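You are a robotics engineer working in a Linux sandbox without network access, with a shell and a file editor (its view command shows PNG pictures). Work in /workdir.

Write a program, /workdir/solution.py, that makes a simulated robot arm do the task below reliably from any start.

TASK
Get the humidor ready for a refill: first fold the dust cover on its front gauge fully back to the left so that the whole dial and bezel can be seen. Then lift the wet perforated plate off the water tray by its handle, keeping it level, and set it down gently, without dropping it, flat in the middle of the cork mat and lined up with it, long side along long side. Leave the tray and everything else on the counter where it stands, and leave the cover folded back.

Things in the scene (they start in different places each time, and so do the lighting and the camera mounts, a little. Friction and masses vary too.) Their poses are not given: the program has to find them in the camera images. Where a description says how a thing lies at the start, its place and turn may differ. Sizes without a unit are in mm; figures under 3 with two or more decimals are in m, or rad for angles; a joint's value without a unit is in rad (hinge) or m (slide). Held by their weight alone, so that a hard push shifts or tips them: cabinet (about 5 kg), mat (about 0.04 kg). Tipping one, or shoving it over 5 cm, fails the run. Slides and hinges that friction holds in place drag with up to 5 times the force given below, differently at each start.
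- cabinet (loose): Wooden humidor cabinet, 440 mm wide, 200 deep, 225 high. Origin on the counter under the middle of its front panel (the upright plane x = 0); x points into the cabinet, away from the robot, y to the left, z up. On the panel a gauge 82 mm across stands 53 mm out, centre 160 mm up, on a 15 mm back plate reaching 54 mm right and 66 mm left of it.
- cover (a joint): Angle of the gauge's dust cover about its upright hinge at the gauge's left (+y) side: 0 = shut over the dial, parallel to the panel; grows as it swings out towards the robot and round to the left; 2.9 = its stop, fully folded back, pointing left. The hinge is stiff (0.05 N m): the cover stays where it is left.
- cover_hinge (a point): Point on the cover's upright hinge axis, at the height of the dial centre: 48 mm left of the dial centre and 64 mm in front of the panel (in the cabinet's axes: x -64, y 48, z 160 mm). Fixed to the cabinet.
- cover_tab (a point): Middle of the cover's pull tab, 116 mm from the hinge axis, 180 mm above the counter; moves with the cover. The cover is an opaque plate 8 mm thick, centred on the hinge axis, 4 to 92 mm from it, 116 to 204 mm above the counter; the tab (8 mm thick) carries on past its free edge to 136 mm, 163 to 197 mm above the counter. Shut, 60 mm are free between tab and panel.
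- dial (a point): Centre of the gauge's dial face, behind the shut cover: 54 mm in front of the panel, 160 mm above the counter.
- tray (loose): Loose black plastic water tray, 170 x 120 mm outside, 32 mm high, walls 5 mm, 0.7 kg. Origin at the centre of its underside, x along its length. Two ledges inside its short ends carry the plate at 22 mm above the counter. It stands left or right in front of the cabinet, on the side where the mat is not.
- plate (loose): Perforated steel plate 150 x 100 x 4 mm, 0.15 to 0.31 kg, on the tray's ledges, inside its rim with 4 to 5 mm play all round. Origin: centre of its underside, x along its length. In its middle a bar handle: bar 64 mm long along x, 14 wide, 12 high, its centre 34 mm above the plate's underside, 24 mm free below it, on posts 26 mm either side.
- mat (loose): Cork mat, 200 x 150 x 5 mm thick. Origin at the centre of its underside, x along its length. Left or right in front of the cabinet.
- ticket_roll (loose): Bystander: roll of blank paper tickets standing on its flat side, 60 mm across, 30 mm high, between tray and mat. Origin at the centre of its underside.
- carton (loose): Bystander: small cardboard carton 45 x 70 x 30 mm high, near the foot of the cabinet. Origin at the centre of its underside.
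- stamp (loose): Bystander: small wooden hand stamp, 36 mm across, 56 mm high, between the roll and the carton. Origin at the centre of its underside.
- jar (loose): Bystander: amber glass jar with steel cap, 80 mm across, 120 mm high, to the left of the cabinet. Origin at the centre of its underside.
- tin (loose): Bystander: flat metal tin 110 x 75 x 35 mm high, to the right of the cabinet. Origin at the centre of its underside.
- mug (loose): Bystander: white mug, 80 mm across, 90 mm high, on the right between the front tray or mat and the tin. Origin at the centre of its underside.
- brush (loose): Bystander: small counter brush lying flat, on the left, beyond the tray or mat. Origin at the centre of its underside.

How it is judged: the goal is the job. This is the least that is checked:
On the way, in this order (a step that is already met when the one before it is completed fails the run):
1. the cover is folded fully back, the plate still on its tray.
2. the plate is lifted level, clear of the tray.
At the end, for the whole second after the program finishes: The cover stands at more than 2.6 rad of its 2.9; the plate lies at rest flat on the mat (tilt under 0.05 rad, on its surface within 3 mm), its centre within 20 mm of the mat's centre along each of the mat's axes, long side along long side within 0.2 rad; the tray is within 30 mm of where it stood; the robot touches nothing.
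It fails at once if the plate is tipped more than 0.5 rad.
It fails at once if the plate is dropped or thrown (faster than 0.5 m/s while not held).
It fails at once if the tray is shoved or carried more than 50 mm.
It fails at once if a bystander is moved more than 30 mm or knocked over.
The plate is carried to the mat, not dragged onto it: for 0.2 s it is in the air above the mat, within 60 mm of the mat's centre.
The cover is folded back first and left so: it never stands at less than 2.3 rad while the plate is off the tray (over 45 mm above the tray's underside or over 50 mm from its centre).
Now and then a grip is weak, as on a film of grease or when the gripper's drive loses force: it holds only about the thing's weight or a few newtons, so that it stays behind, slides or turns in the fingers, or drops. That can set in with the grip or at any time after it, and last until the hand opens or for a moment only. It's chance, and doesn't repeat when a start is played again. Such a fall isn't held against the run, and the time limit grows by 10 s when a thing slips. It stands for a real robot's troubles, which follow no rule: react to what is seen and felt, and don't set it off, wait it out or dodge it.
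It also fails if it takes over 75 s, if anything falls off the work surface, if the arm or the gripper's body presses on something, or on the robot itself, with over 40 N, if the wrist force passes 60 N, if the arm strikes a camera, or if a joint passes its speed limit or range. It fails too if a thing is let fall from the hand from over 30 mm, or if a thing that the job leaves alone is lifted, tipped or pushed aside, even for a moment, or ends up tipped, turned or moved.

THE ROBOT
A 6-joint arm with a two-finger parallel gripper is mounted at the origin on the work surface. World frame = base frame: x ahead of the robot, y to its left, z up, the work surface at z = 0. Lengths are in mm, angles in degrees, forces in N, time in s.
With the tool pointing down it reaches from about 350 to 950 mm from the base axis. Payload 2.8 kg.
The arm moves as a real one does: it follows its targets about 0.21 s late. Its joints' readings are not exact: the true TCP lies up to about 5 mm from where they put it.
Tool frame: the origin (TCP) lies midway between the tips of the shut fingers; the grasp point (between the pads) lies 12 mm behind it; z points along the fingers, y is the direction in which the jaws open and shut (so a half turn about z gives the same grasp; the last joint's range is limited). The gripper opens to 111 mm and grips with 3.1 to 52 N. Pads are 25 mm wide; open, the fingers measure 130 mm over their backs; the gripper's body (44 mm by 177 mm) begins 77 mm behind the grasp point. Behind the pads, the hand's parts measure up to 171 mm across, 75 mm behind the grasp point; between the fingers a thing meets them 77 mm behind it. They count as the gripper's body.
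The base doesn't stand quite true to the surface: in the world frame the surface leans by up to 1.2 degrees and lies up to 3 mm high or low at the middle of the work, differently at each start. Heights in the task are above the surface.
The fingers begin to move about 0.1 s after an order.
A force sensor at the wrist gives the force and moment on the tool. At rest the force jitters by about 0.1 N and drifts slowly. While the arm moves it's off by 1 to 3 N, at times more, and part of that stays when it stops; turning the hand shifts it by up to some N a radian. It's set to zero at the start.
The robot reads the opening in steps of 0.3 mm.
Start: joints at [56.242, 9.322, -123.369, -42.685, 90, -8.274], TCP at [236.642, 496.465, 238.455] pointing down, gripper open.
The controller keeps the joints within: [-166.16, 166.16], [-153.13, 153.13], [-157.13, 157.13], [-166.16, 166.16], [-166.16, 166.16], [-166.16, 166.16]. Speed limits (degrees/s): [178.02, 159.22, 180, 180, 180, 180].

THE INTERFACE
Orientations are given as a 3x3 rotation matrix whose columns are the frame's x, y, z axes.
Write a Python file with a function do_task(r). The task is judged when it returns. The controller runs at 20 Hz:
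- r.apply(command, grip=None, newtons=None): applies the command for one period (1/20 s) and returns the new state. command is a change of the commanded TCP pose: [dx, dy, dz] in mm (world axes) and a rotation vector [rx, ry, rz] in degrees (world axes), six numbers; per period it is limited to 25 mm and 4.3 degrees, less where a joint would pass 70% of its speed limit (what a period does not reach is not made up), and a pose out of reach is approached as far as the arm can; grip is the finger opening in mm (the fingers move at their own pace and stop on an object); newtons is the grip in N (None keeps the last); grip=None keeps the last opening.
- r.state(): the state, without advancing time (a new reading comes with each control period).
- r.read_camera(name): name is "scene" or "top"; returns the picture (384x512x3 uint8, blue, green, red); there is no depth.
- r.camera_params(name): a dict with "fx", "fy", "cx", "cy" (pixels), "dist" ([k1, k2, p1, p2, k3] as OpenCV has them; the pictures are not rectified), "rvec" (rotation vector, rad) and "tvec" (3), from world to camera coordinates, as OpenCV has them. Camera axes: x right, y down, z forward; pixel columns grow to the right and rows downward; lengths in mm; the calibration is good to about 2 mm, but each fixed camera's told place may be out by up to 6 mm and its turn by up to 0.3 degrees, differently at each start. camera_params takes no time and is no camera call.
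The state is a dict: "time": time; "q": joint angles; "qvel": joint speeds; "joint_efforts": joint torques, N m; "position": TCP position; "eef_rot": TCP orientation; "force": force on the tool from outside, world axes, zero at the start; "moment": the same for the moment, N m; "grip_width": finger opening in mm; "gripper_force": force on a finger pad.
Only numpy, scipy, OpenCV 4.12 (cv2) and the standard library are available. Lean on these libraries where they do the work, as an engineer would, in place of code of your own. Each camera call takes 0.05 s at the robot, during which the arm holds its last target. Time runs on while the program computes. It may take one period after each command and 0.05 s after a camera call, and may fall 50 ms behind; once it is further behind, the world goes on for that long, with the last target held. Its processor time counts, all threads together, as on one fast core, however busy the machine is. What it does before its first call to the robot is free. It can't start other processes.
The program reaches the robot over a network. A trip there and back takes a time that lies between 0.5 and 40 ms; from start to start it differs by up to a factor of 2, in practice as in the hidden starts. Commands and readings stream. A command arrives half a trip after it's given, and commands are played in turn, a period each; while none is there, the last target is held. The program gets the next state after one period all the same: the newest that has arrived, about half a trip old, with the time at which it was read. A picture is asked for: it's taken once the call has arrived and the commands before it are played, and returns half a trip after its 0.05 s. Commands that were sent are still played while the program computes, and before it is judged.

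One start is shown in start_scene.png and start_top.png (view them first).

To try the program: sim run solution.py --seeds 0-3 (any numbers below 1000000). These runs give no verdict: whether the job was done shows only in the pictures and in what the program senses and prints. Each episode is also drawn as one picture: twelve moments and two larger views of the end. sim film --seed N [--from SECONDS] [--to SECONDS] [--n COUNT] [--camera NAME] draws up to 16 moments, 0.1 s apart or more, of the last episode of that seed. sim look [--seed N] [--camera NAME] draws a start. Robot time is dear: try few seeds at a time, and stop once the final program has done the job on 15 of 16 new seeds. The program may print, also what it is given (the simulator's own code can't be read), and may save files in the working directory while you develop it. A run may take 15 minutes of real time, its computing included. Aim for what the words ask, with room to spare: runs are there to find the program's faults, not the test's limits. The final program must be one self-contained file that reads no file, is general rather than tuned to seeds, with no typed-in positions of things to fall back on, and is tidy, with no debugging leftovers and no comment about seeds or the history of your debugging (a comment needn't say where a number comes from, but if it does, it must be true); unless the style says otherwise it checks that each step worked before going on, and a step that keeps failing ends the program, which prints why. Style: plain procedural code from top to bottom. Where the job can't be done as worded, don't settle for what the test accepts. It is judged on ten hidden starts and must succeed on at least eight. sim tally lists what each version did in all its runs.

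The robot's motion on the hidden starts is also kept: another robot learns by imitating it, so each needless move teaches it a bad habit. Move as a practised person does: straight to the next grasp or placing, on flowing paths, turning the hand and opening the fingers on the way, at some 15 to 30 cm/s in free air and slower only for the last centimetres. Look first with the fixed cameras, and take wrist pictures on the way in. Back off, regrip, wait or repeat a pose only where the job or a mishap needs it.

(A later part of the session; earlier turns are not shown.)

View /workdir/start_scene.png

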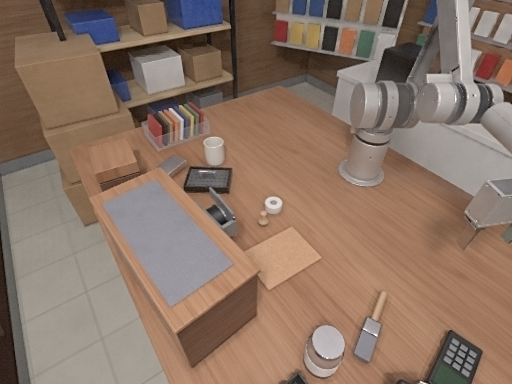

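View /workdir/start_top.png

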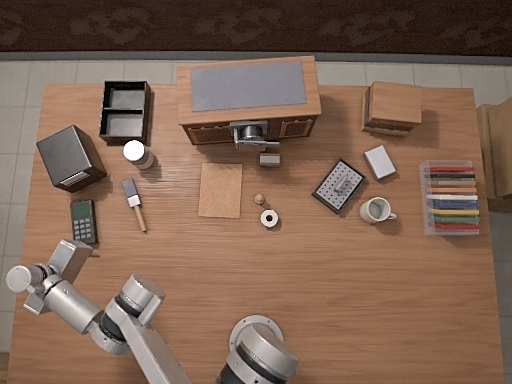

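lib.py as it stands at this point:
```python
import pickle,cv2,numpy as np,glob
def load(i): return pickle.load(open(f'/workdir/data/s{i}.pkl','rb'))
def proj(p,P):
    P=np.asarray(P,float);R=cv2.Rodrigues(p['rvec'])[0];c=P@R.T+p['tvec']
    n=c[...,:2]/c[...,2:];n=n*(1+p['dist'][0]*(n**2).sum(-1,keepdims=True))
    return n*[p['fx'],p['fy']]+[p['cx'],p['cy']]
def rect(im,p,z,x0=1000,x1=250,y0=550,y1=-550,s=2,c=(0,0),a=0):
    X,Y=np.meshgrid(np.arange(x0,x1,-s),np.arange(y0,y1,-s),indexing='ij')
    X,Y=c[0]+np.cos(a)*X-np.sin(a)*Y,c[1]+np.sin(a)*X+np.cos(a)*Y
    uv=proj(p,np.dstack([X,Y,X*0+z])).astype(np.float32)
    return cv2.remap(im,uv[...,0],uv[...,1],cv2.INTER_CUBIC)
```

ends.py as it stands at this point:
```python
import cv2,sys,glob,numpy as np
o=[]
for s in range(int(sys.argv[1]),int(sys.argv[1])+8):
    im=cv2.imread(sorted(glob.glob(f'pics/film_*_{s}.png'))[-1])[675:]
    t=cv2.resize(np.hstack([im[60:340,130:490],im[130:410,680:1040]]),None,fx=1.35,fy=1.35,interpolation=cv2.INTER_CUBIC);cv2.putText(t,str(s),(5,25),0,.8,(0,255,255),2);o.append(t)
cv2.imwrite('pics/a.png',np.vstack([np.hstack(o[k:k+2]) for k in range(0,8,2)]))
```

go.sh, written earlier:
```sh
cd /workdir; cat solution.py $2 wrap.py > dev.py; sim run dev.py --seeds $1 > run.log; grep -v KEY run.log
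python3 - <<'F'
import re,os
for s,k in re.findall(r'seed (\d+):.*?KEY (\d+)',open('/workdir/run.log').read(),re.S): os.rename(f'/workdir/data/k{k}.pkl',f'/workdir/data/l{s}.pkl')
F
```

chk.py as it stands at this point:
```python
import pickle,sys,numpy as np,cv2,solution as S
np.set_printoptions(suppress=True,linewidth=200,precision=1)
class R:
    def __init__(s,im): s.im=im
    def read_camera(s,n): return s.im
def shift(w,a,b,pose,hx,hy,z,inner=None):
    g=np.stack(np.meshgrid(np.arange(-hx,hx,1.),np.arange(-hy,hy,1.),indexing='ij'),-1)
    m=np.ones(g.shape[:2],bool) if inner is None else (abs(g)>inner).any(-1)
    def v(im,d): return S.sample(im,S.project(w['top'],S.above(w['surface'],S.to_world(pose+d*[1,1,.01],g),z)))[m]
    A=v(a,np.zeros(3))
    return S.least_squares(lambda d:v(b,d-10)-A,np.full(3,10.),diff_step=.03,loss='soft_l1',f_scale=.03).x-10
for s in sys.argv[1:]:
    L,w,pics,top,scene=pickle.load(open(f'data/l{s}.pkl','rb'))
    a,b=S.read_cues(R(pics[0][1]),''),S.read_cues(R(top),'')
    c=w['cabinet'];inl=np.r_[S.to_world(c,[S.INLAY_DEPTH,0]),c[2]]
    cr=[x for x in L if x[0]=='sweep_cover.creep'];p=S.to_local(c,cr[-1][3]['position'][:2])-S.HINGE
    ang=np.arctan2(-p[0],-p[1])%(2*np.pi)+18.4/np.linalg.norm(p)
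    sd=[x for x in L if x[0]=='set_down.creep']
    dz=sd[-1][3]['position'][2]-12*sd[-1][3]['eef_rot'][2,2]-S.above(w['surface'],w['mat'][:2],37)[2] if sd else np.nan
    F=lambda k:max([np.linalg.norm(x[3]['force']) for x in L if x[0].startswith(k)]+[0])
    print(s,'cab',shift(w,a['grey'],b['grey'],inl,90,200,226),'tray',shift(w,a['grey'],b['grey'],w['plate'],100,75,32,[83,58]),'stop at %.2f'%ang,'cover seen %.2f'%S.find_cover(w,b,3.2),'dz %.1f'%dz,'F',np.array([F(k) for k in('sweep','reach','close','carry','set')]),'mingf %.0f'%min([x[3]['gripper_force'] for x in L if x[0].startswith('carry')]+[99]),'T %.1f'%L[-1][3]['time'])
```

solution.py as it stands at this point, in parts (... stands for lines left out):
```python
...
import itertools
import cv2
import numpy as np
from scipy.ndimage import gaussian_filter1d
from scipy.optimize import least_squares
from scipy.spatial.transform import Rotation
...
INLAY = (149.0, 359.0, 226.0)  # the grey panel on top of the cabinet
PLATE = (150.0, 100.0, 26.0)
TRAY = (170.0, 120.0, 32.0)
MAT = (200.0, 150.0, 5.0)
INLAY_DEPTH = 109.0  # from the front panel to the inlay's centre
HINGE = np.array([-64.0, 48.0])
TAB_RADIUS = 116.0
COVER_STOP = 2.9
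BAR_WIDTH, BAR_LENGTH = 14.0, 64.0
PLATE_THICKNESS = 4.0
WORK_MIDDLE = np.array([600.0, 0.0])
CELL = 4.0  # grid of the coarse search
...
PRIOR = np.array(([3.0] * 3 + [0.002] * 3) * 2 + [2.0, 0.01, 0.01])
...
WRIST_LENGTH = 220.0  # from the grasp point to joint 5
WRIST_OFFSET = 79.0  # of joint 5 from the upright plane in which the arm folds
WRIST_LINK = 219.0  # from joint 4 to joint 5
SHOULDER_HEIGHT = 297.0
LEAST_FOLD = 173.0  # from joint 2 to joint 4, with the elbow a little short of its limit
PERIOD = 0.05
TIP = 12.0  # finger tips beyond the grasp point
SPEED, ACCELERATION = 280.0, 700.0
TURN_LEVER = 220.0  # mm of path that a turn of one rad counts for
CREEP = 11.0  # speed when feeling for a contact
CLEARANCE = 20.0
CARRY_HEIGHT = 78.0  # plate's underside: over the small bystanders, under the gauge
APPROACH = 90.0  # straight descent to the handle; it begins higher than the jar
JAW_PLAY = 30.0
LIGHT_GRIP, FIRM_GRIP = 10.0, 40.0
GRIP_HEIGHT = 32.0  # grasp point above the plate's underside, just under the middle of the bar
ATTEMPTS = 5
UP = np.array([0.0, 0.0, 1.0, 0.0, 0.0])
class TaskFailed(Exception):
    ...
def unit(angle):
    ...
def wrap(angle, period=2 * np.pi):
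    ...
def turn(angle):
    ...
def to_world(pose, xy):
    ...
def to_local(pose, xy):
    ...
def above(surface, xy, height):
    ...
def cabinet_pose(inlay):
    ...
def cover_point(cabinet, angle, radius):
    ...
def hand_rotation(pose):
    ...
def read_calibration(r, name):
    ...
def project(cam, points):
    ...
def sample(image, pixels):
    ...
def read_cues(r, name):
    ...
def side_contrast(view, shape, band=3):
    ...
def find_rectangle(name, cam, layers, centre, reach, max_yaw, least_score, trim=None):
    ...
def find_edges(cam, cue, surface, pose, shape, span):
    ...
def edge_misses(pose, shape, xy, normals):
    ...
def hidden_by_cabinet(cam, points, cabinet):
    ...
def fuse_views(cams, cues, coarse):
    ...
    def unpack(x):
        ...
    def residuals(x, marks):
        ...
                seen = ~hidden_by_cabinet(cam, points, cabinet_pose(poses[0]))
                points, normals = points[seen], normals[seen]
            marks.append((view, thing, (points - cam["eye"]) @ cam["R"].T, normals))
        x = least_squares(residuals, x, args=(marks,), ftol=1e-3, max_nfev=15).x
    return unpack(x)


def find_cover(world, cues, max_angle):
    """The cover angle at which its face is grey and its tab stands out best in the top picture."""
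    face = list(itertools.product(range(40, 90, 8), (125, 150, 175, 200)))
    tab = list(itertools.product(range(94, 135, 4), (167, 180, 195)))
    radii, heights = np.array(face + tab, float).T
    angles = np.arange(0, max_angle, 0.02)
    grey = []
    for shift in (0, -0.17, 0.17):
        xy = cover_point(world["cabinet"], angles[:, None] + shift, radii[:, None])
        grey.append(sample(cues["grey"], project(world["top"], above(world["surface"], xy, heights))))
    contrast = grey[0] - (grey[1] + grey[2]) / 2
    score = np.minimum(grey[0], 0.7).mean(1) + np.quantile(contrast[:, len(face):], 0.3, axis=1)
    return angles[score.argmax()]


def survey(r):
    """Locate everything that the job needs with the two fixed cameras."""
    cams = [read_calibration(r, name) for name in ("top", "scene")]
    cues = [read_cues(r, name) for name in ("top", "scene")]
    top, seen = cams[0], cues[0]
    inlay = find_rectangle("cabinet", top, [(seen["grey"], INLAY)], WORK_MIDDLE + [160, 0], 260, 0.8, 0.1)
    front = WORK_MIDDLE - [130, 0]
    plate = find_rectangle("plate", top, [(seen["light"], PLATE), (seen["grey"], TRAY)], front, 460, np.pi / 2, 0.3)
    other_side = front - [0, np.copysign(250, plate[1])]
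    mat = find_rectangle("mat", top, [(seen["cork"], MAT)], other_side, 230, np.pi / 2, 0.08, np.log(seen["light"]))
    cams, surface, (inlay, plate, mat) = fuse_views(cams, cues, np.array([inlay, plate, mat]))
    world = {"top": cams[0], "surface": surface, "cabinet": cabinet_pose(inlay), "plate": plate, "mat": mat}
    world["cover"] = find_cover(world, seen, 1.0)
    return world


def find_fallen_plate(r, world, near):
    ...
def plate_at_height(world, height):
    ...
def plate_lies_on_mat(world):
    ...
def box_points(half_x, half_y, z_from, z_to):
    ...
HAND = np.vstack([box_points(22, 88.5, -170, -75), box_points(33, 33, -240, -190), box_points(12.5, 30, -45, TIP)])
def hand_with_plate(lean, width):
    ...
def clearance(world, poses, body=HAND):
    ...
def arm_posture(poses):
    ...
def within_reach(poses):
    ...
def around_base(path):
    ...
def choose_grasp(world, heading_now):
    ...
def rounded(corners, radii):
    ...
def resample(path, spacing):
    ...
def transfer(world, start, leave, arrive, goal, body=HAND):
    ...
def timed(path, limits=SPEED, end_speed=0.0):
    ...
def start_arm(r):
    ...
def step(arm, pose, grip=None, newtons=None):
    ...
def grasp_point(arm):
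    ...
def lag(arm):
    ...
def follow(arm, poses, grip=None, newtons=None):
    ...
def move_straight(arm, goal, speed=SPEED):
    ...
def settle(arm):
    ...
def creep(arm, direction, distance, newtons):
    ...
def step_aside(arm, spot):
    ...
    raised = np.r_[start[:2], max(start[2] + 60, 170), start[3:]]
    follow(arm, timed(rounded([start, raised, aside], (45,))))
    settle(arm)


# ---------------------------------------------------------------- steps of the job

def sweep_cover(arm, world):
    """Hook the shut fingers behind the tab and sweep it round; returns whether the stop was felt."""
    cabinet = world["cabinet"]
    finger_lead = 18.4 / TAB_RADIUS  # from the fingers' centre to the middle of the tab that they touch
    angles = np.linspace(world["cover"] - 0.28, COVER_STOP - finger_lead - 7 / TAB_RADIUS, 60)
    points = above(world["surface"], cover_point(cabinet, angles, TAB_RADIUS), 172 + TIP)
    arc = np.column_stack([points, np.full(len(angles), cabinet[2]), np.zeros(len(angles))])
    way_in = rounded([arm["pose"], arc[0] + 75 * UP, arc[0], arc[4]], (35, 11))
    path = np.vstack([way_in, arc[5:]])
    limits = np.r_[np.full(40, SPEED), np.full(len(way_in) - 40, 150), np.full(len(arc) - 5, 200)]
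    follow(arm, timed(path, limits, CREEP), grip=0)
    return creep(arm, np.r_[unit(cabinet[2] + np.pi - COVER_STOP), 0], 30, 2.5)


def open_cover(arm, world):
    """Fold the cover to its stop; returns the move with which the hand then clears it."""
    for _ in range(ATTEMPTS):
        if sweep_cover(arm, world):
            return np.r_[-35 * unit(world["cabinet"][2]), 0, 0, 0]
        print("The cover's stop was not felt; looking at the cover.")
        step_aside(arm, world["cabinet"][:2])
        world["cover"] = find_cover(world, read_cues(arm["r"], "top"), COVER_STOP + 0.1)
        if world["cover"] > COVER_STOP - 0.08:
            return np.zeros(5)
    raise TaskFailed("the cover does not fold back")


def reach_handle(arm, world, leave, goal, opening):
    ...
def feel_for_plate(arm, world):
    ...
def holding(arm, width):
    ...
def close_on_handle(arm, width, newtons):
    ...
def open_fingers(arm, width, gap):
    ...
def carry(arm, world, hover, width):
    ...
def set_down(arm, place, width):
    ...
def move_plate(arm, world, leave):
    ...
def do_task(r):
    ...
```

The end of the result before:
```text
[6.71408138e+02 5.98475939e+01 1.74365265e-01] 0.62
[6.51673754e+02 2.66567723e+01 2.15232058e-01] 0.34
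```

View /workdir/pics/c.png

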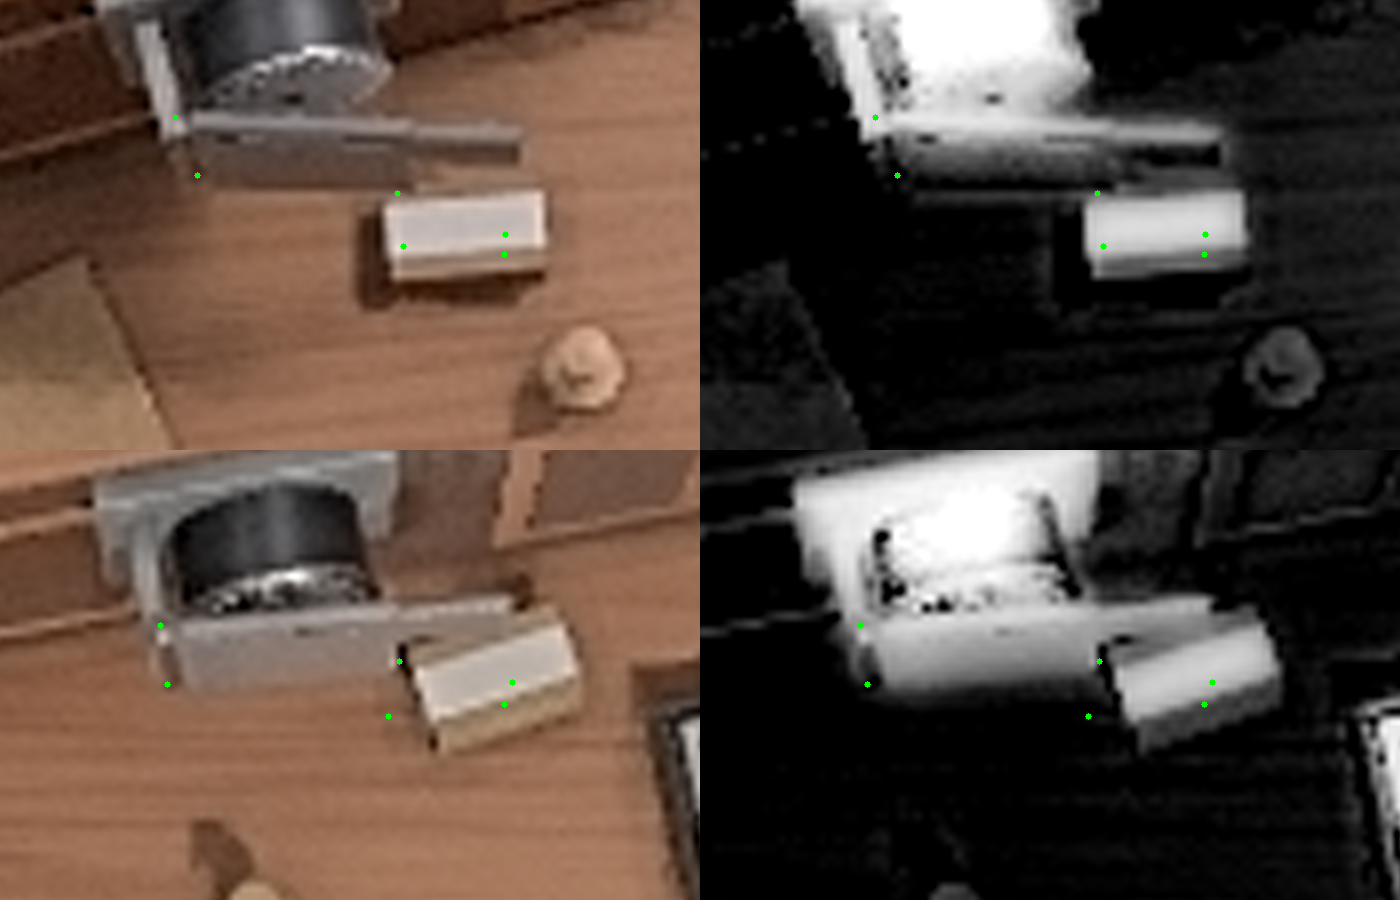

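```bash
cd /workdir; python3 - <<'E'
s=open('solution.py').read()
def rep(a,b):
    global s
    assert s.count(a)==1,a
    s=s.replace(a,b)
a=s.index('def find_cover');b=s.index('def survey')
s=s[:a]+'''def find_cover(r, world):
    """The cover angle at which its upper edge shows grey from end to end in the top picture."""
    angles = np.arange(0, COVER_STOP + 0.1, 0.02)
    xy = cover_point(world["cabinet"], angles[:, None], np.arange(20.0, 131.0, 4.0)[:, None])
    grey = sample(read_cues(r, "top")["grey"], project(world["top"], above(world["surface"], xy, 196.0)))
    return angles[(np.quantile(grey, 0.15, axis=1) + 0.3 * grey.mean(1)).argmax()]


'''+s[b:]
rep('''    world = {"top": cams[0], "surface": surface, "cabinet": cabinet_pose(inlay), "plate": plate, "mat": mat}
    world["cover"] = find_cover(world, seen, 1.0)
    return world
''','''    return {"top": cams[0], "surface": surface, "cabinet": cabinet_pose(inlay), "plate": plate, "mat": mat}
''')
rep('''        world["cover"] = find_cover(world, read_cues(arm["r"], "top"), COVER_STOP + 0.1)
        if world["cover"] > COVER_STOP - 0.08:''','''        if find_cover(arm["r"], world) > COVER_STOP - 0.08:''')
a=s.index('def sweep_cover');b=s.index('def open_cover')
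s=s[:a]+'''def sweep_cover(arm, world):
    """Hook the shut fingers behind the tab and sweep it round; returns whether the stop was felt.

    The fingers enter, thin side across, midway between the shut tab and the cabinet. That gap is free
    however far the cover stands ajar.
    """
    cabinet = world["cabinet"]
    finger_lead = 18.4  # from the fingers' centre to the middle of the tab that they touch
    angles = np.linspace(-0.245, COVER_STOP - (finger_lead + 7) / TAB_RADIUS, 60)
    radii = np.linspace(TAB_RADIUS + 8, TAB_RADIUS, 60)[:, None]
    points = above(world["surface"], cover_point(cabinet, angles, radii), 172 + TIP)
    headings = cabinet[2] + np.interp(angles, (0, 2.4), (np.pi / 2, 0))
    arc = np.column_stack([points, headings, np.zeros(len(angles))])
    way_in = rounded([arm["pose"], arc[0] + 80 * UP, arc[0], arc[4]], (35, 11))
    path = np.vstack([way_in, arc[5:]])
    limits = np.r_[np.full(40, SPEED), np.full(len(way_in) - 40, 150), np.full(len(arc) - 5, 260)]
    follow(arm, timed(path, limits, CREEP), grip=0)
    return creep(arm, np.r_[unit(cabinet[2] + np.pi - COVER_STOP), 0], 30, 2.5)


'''+s[b:]
open('solution.py','w').write(s)
E
python3 -m pyflakes solution.py; sed -i "s/S.find_cover(w,b,3.2)/S.find_cover(R(top),w)/" chk.py
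cat > v.py <<'E'
from lib import *
import solution as S
class R:
    def __init__(s,d): s.d=d
    def read_camera(s,n): return s.d[n]
    def camera_params(s,n): return s.d[n+'_p']
print([round(float(S.find_cover(R(load(s)),S.survey(R(load(s))))),2) for s in list(range(32))+[301,310]])
o=[]
for f in glob.glob('data/l*.pkl'):
    L,w,p,top,sc=pickle.load(open(f,'rb'));o.append((f[6:-4],round(float(S.find_cover(R({'top':top}),w)),2)))
print(o)
E
python3 v.py; bash go.sh 301 | grep -v drawn;  bash go.sh 310 | grep -v drawn; python3 chk.py 301 310; python3 - <<'E'
import pickle,numpy as np,solution as S
np.set_printoptions(suppress=True,precision=1)
L,w,*_=pickle.load(open('/workdir/data/l310.pkl','rb'))
for x in L:
    s=x[3]
    if x[0].startswith('sweep') and 2.9<s['time']<6.6 and round(s['time']*20)%2: print('%.2f'%s['time'],S.to_local(w['cabinet'],s['position'][:2]),s['position'][2].round(),s['force'],s['q'][5].round())
E
```

```text
[0.32, 0.16, 0.22, 0.04, 0.26, 0.02, 0.38, 0.12, 0.32, 0.26, 0.22, 0.08, 0.12, 0.04, 0.24, 0.2, 0.24, 0.1, 0.36, 0.12, 0.16, 0.26, 0.18, 0.24, 0.2, 0.02, 0.32, 0.34, 0.04, 0.06, 0.28, 0.26, 0.32, 0.12]
[('14', 2.94), ('6', 2.9), ('8', 2.52), ('103', 2.9), ('7', 2.9), ('206', 2.9), ('5', 2.9), ('3', 2.9), ('9', 2.88), ('22', 2.94), ('301', 0.0), ('0', 2.9), ('207', 2.9), ('203', 2.88), ('4', 2.88), ('1', 2.88), ('2', 2.9)]
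seed 301: ran (18.19 s, 0.24 s of it while the program computed)
  peaks (forces smoothed over 0.04 s; joint_speed as a share of its limit): {'wrist_N': 19.02, 'joint_speed': 0.39}
  printed:
    Done: the cover is folded back and the plate lies on the mat.
1 run
seed 310: ran (17.62 s, 0.47 s of it while the program computed)
  peaks (forces smoothed over 0.04 s; joint_speed as a share of its limit): {'wrist_N': 24.86, 'joint_speed': 0.4}
  printed:
    Done: the cover is folded back and the plate lies on the mat.
1 run
301 cab [ 0.1  0.  -0.1] tray [ 0.1 -0.1 -0.1] stop at 2.91 cover seen 2.90 dz 4.9 F [13.3 14.   1.8  3.3 17. ] mingf 40 T 16.8
310 cab [ 0.1  0.  -0. ] tray [ 0.2 -0.  -0. ] stop at 2.92 cover seen 2.86 dz -0.6 F [14.3 16.5  1.6  3.4 18.3] mingf 40 T 16.2
2.94 [-92.9  65.9] 254.0 [0.5 0.2 0.3] -95.0
3.04 [-81.9  40.9] 255.0 [-0.1 -0.6  0.3] -99.0
3.14 [-70.9  15.9] 256.0 [-0.9 -0.2  0.3] -102.0
3.24 [-60.3  -8.5] 256.0 [-1.3 -0.1  0.7] -106.0
3.34 [-50.9 -30.3] 256.0 [0.3 0.2 0.8] -109.0
3.44 [-43.9 -47.4] 253.0 [1.  0.5 0.8] -111.0
3.54 [-40.7 -58.6] 244.0 [-0.3 -0.1  0.1] -112.0
3.64 [-36.6 -66.2] 233.0 [-0.1 -0.4 -0.3] -113.0
3.74 [-32.1 -70.8] 221.0 [ 0.2 -0.6  0.1] -114.0
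3.84 [-31.  -72.3] 207.0 [0.3 0.4 0.3] -114.0
3.94 [-31.9 -72.7] 193.0 [-0.4  0.3  0.2] -114.0
4.04 [-36.5 -73.1] 183.0 [ 0.2 -0.2 -0.1] -114.0
4.14 [-46.5 -73.5] 175.0 [ 0.3  0.2 -0.1] -115.0
4.24 [-58.5 -74.2] 171.0 [ 0.5  0.2 -0.4] -115.0
4.34 [-70.1 -74. ] 171.0 [ 1.7  0.7 -0.8] -113.0
4.44 [-83.9 -72.1] 172.0 [ 1.2 -0.6 -1.2] -109.0
4.54 [-98.9 -68.1] 172.0 [ 0.5 -0.3 -0.5] -105.0
4.64 [-113.7  -62. ] 172.0 [ 0.7 -2.  -0.2] -100.0
4.74 [-128.   -54.8] 173.0 [1.1 0.3 0. ] -95.0
4.84 [-141.6  -47.4] 173.0 [ 2.3 -0.6 -0.4] -90.0
4.94 [-153.3  -36.5] 173.0 [ 1.5 -2.3 -0.1] -84.0
5.04 [-163.1  -23.4] 173.0 [-0.8 -1.7 -0.5] -78.0
5.14 [-170.8   -9. ] 173.0 [ 0.5 -1.8 -0.6] -72.0
5.24 [-176.4    6.4] 173.0 [-1.5 -1.7 -0. ] -65.0
5.34 [-179.8   22.3] 173.0 [-1.8 -1.  -0.3] -58.0
5.44 [-181.    38.5] 173.0 [-1.6 -2.1  0.1] -51.0
5.54 [-180.    54.8] 173.0 [-1.1 -1.9 -0.5] -44.0
5.64 [-178.1   71. ] 173.0 [ 0.4 -2.5 -0.4] -37.0
5.74 [-174.8   86.7] 173.0 [-1.1 -2.3 -0.6] -29.0
5.84 [-166.6  100.8] 174.0 [-1.2 -0.9 -0.5] -22.0
5.94 [-157.2  113.1] 175.0 [-1.  -0.9  0.8] -16.0
6.04 [-148.2  123.4] 174.0 [-2.5 -1.1  0.4] -11.0
6.14 [-137.5  132.8] 174.0 [-1.4 -0.6 -1. ] -8.0
6.24 [-127.4  140. ] 174.0 [ 0.7 -2.   0.7] -6.0
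6.34 [-120.7  145.4] 173.0 [ 0.1 -1.4  0.5] -5.0
6.44 [-117.  149.] 172.0 [-0.3 -2.1 -0.2] -5.0
6.54 [-114.8  151. ] 172.0 [-0.3 -1.9 -0.4] -4.0
```

```bash
cd /workdir; sim run solution.py --seeds 400-415 | grep -vE 'drawn|printed'; sim tally | tail -1; python3 ends.py 408; mv pics/a.png pics/b.png; python3 ends.py 400
```

View /workdir/pics/a.png

View /workdir/pics/b.png

```text
seed 400: ran (17.44 s, 0.41 s of it while the program computed)
  peaks (forces smoothed over 0.04 s; joint_speed as a share of its limit): {'wrist_N': 7.8, 'joint_speed': 0.39}
    Done: the cover is folded back and the plate lies on the mat.
seed 401: ran (17.92 s, 0.28 s of it while the program computed)
  peaks (forces smoothed over 0.04 s; joint_speed as a share of its limit): {'wrist_N': 13.18, 'joint_speed': 0.4}
    Done: the cover is folded back and the plate lies on the mat.
seed 402: ran (17.09 s, 0.42 s of it while the program computed)
  peaks (forces smoothed over 0.04 s; joint_speed as a share of its limit): {'wrist_N': 13.89, 'joint_speed': 0.39}
    Done: the cover is folded back and the plate lies on the mat.
seed 403: ran (17.42 s, 0.38 s of it while the program computed)
  peaks (forces smoothed over 0.04 s; joint_speed as a share of its limit): {'wrist_N': 20.69, 'joint_speed': 0.39}
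    Done: the cover is folded back and the plate lies on the mat.
seed 404: ran (18.17 s, 0.62 s of it while the program computed)
  peaks (forces smoothed over 0.04 s; joint_speed as a share of its limit): {'wrist_N': 15.99, 'joint_speed': 0.42}
    Done: the cover is folded back and the plate lies on the mat.
seed 405: ran (18.63 s, 0.39 s of it while the program computed)
  peaks (forces smoothed over 0.04 s; joint_speed as a share of its limit): {'wrist_N': 11.63, 'joint_speed': 0.4}
    Done: the cover is folded back and the plate lies on the mat.
seed 406: ran (18.23 s, 0.4 s of it while the program computed)
  peaks (forces smoothed over 0.04 s; joint_speed as a share of its limit): {'wrist_N': 20.12, 'joint_speed': 0.4}
    Done: the cover is folded back and the plate lies on the mat.
seed 407: ran (16.39 s, 0.36 s of it while the program computed)
  peaks (forces smoothed over 0.04 s; joint_speed as a share of its limit): {'wrist_N': 15.81, 'joint_speed': 0.39}
    Done: the cover is folded back and the plate lies on the mat.
seed 408: ran (18.27 s, 0.4 s of it while the program computed)
  peaks (forces smoothed over 0.04 s; joint_speed as a share of its limit): {'wrist_N': 10.51, 'joint_speed': 0.4}
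    Done: the cover is folded back and the plate lies on the mat.
seed 409: ran (18.07 s, 0.39 s of it while the program computed)
  peaks (forces smoothed over 0.04 s; joint_speed as a share of its limit): {'wrist_N': 17.05, 'joint_speed': 0.39}
    Done: the cover is folded back and the plate lies on the mat.
seed 410: ran (16.02 s, 0.38 s of it while the program computed)
  peaks (forces smoothed over 0.04 s; joint_speed as a share of its limit): {'wrist_N': 20.41, 'joint_speed': 0.39}
    Done: the cover is folded back and the plate lies on the mat.
seed 411: ran (18.44 s, 0.36 s of it while the program computed)
  peaks (forces smoothed over 0.04 s; joint_speed as a share of its limit): {'wrist_N': 12.01, 'joint_speed': 0.4}
    Done: the cover is folded back and the plate lies on the mat.
seed 412: ran (16.25 s, 0.37 s of it while the program computed)
  peaks (forces smoothed over 0.04 s; joint_speed as a share of its limit): {'wrist_N': 8.56, 'joint_speed': 0.39}
    Done: the cover is folded back and the plate lies on the mat.
seed 413: ran (17.44 s, 0.4 s of it while the program computed)
  peaks (forces smoothed over 0.04 s; joint_speed as a share of its limit): {'wrist_N': 18.08, 'joint_speed': 0.39}
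    Done: the cover is folded back and the plate lies on the mat.
seed 414: ran (18.02 s, 0.4 s of it while the program computed)
  peaks (forces smoothed over 0.04 s; joint_speed as a share of its limit): {'wrist_N': 16.26, 'joint_speed': 0.39}
    Done: the cover is folded back and the plate lies on the mat.
seed 415: ran (17.15 s, 0.38 s of it while the program computed)
  peaks (forces smoothed over 0.04 s; joint_speed as a share of its limit): {'wrist_N': 8.85, 'joint_speed': 0.4}
    Done: the cover is folded back and the plate lies on the mat.
16 run
version 24, solution.py as it stands: 16 runs, on seeds 400-415; peak wrist force 21 N, highest fall 0 mm, largest shift of a thing to be left alone 3 mm
```

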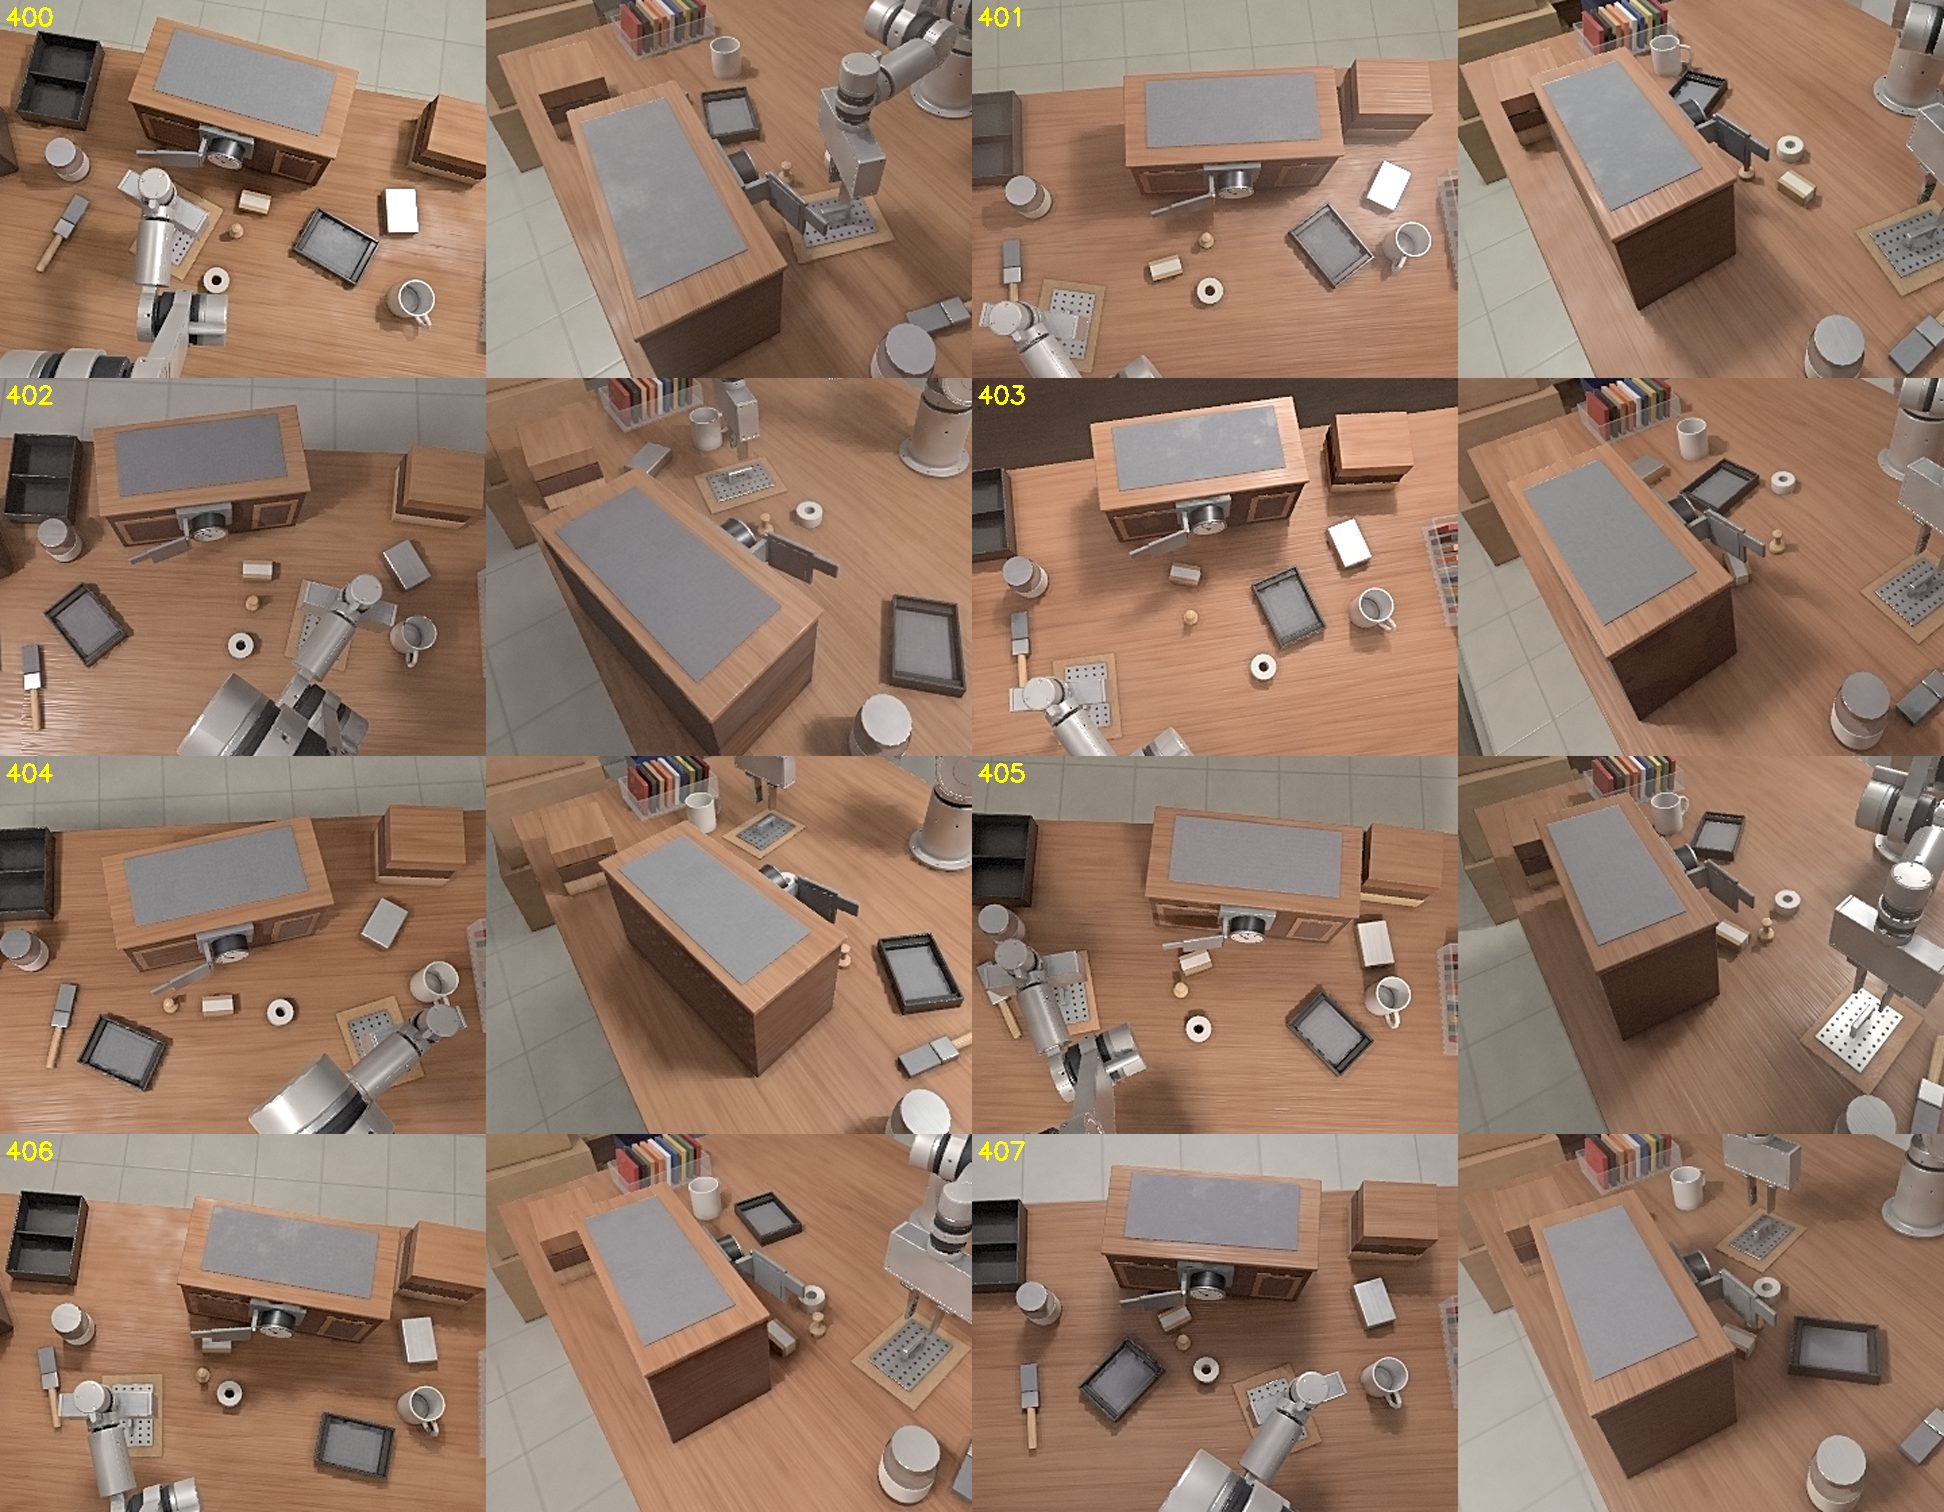

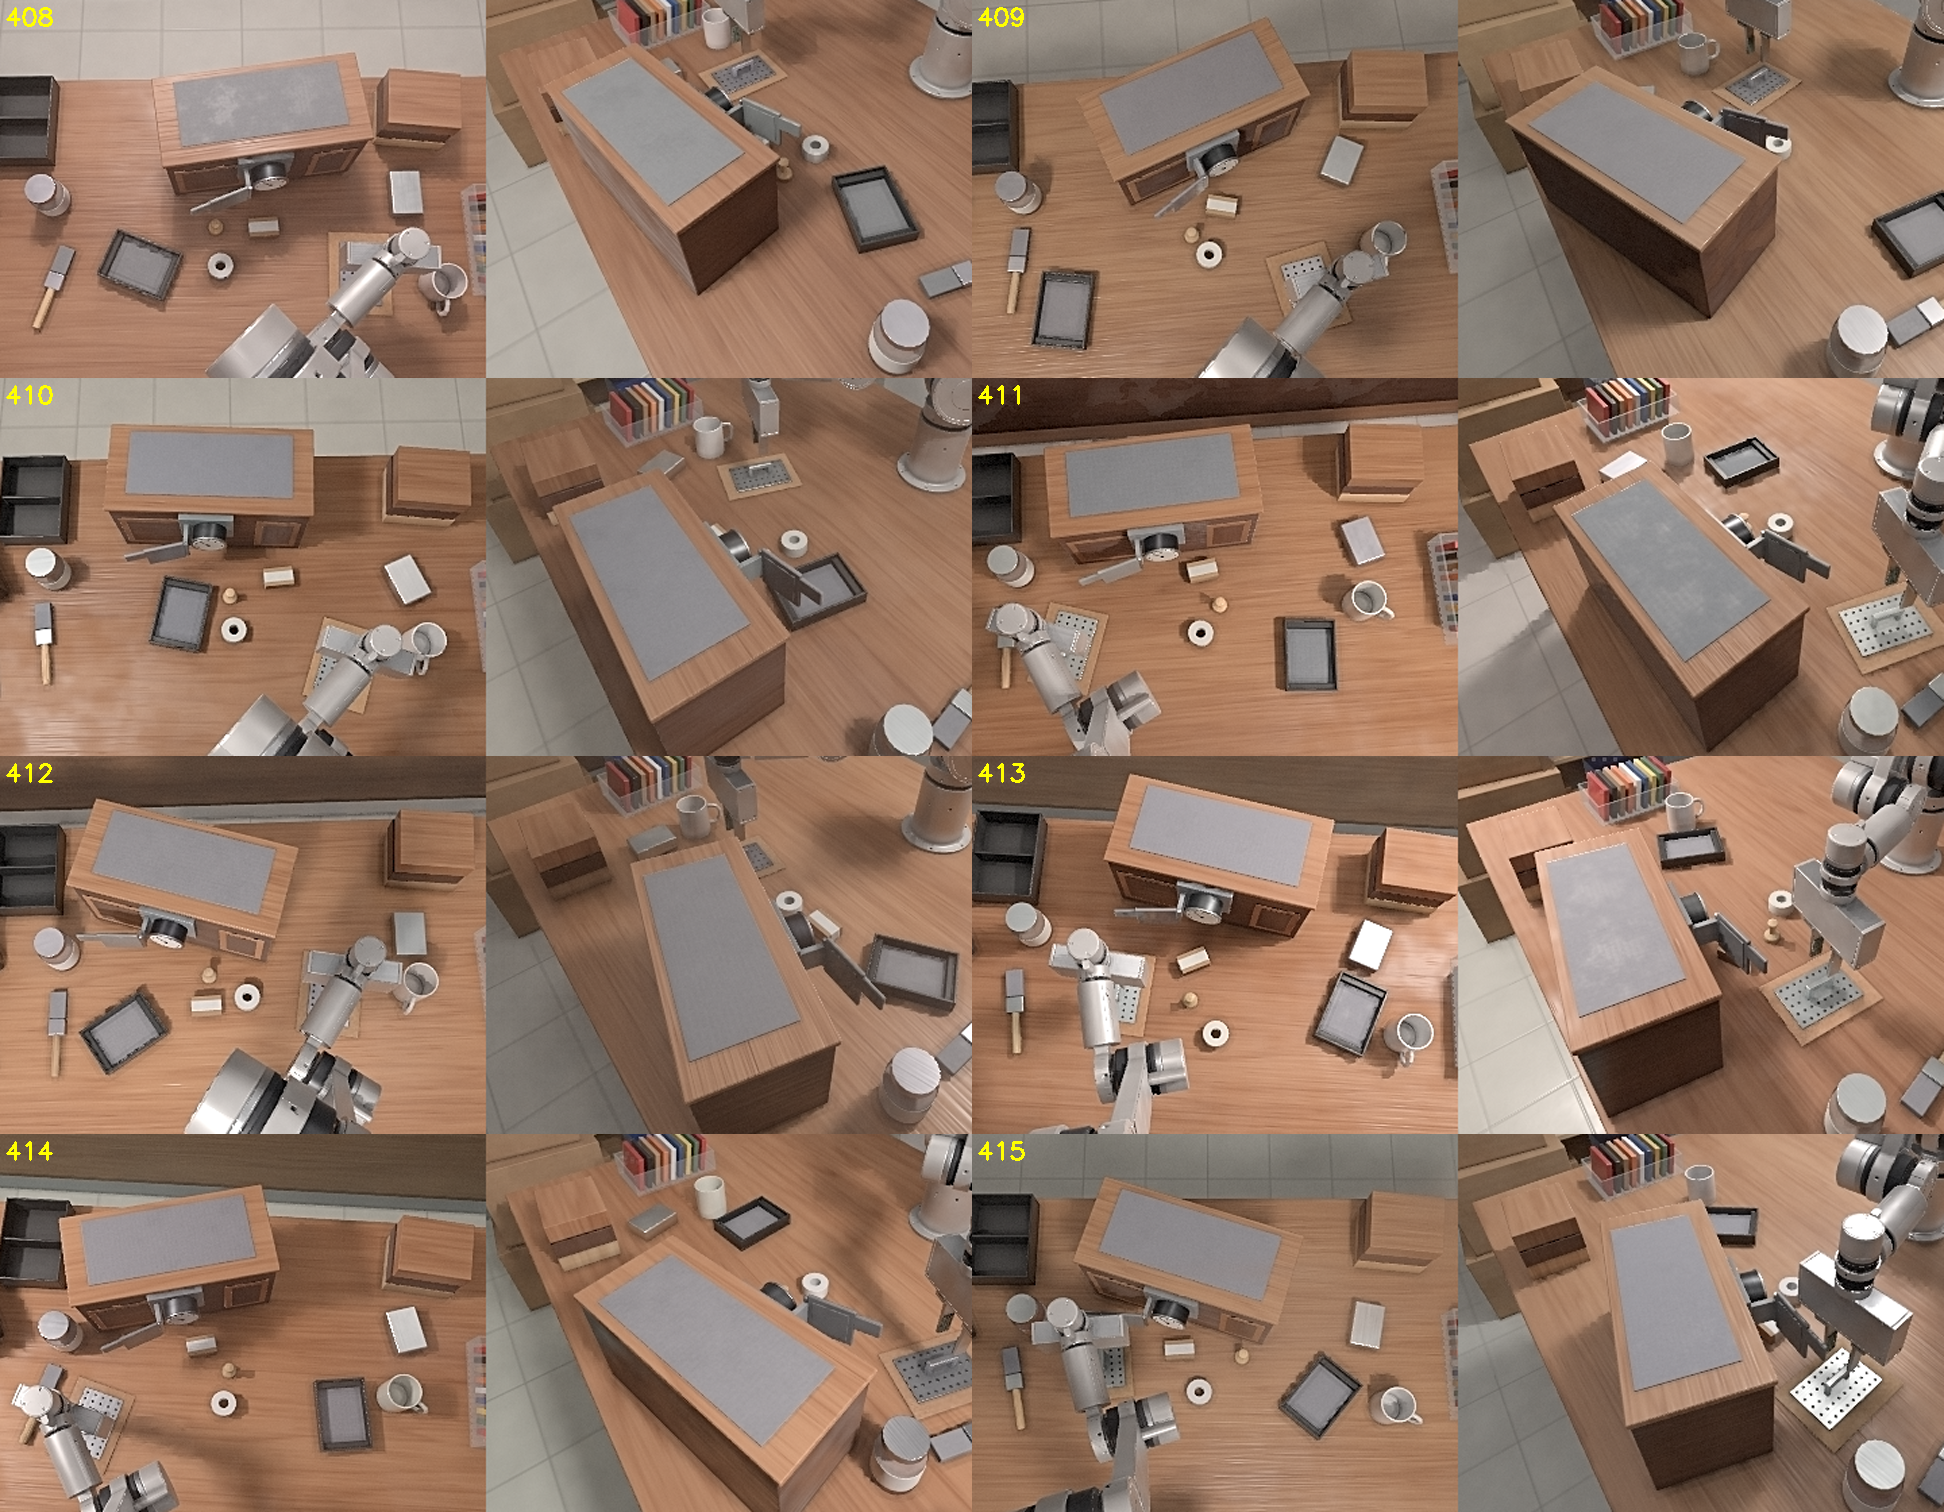

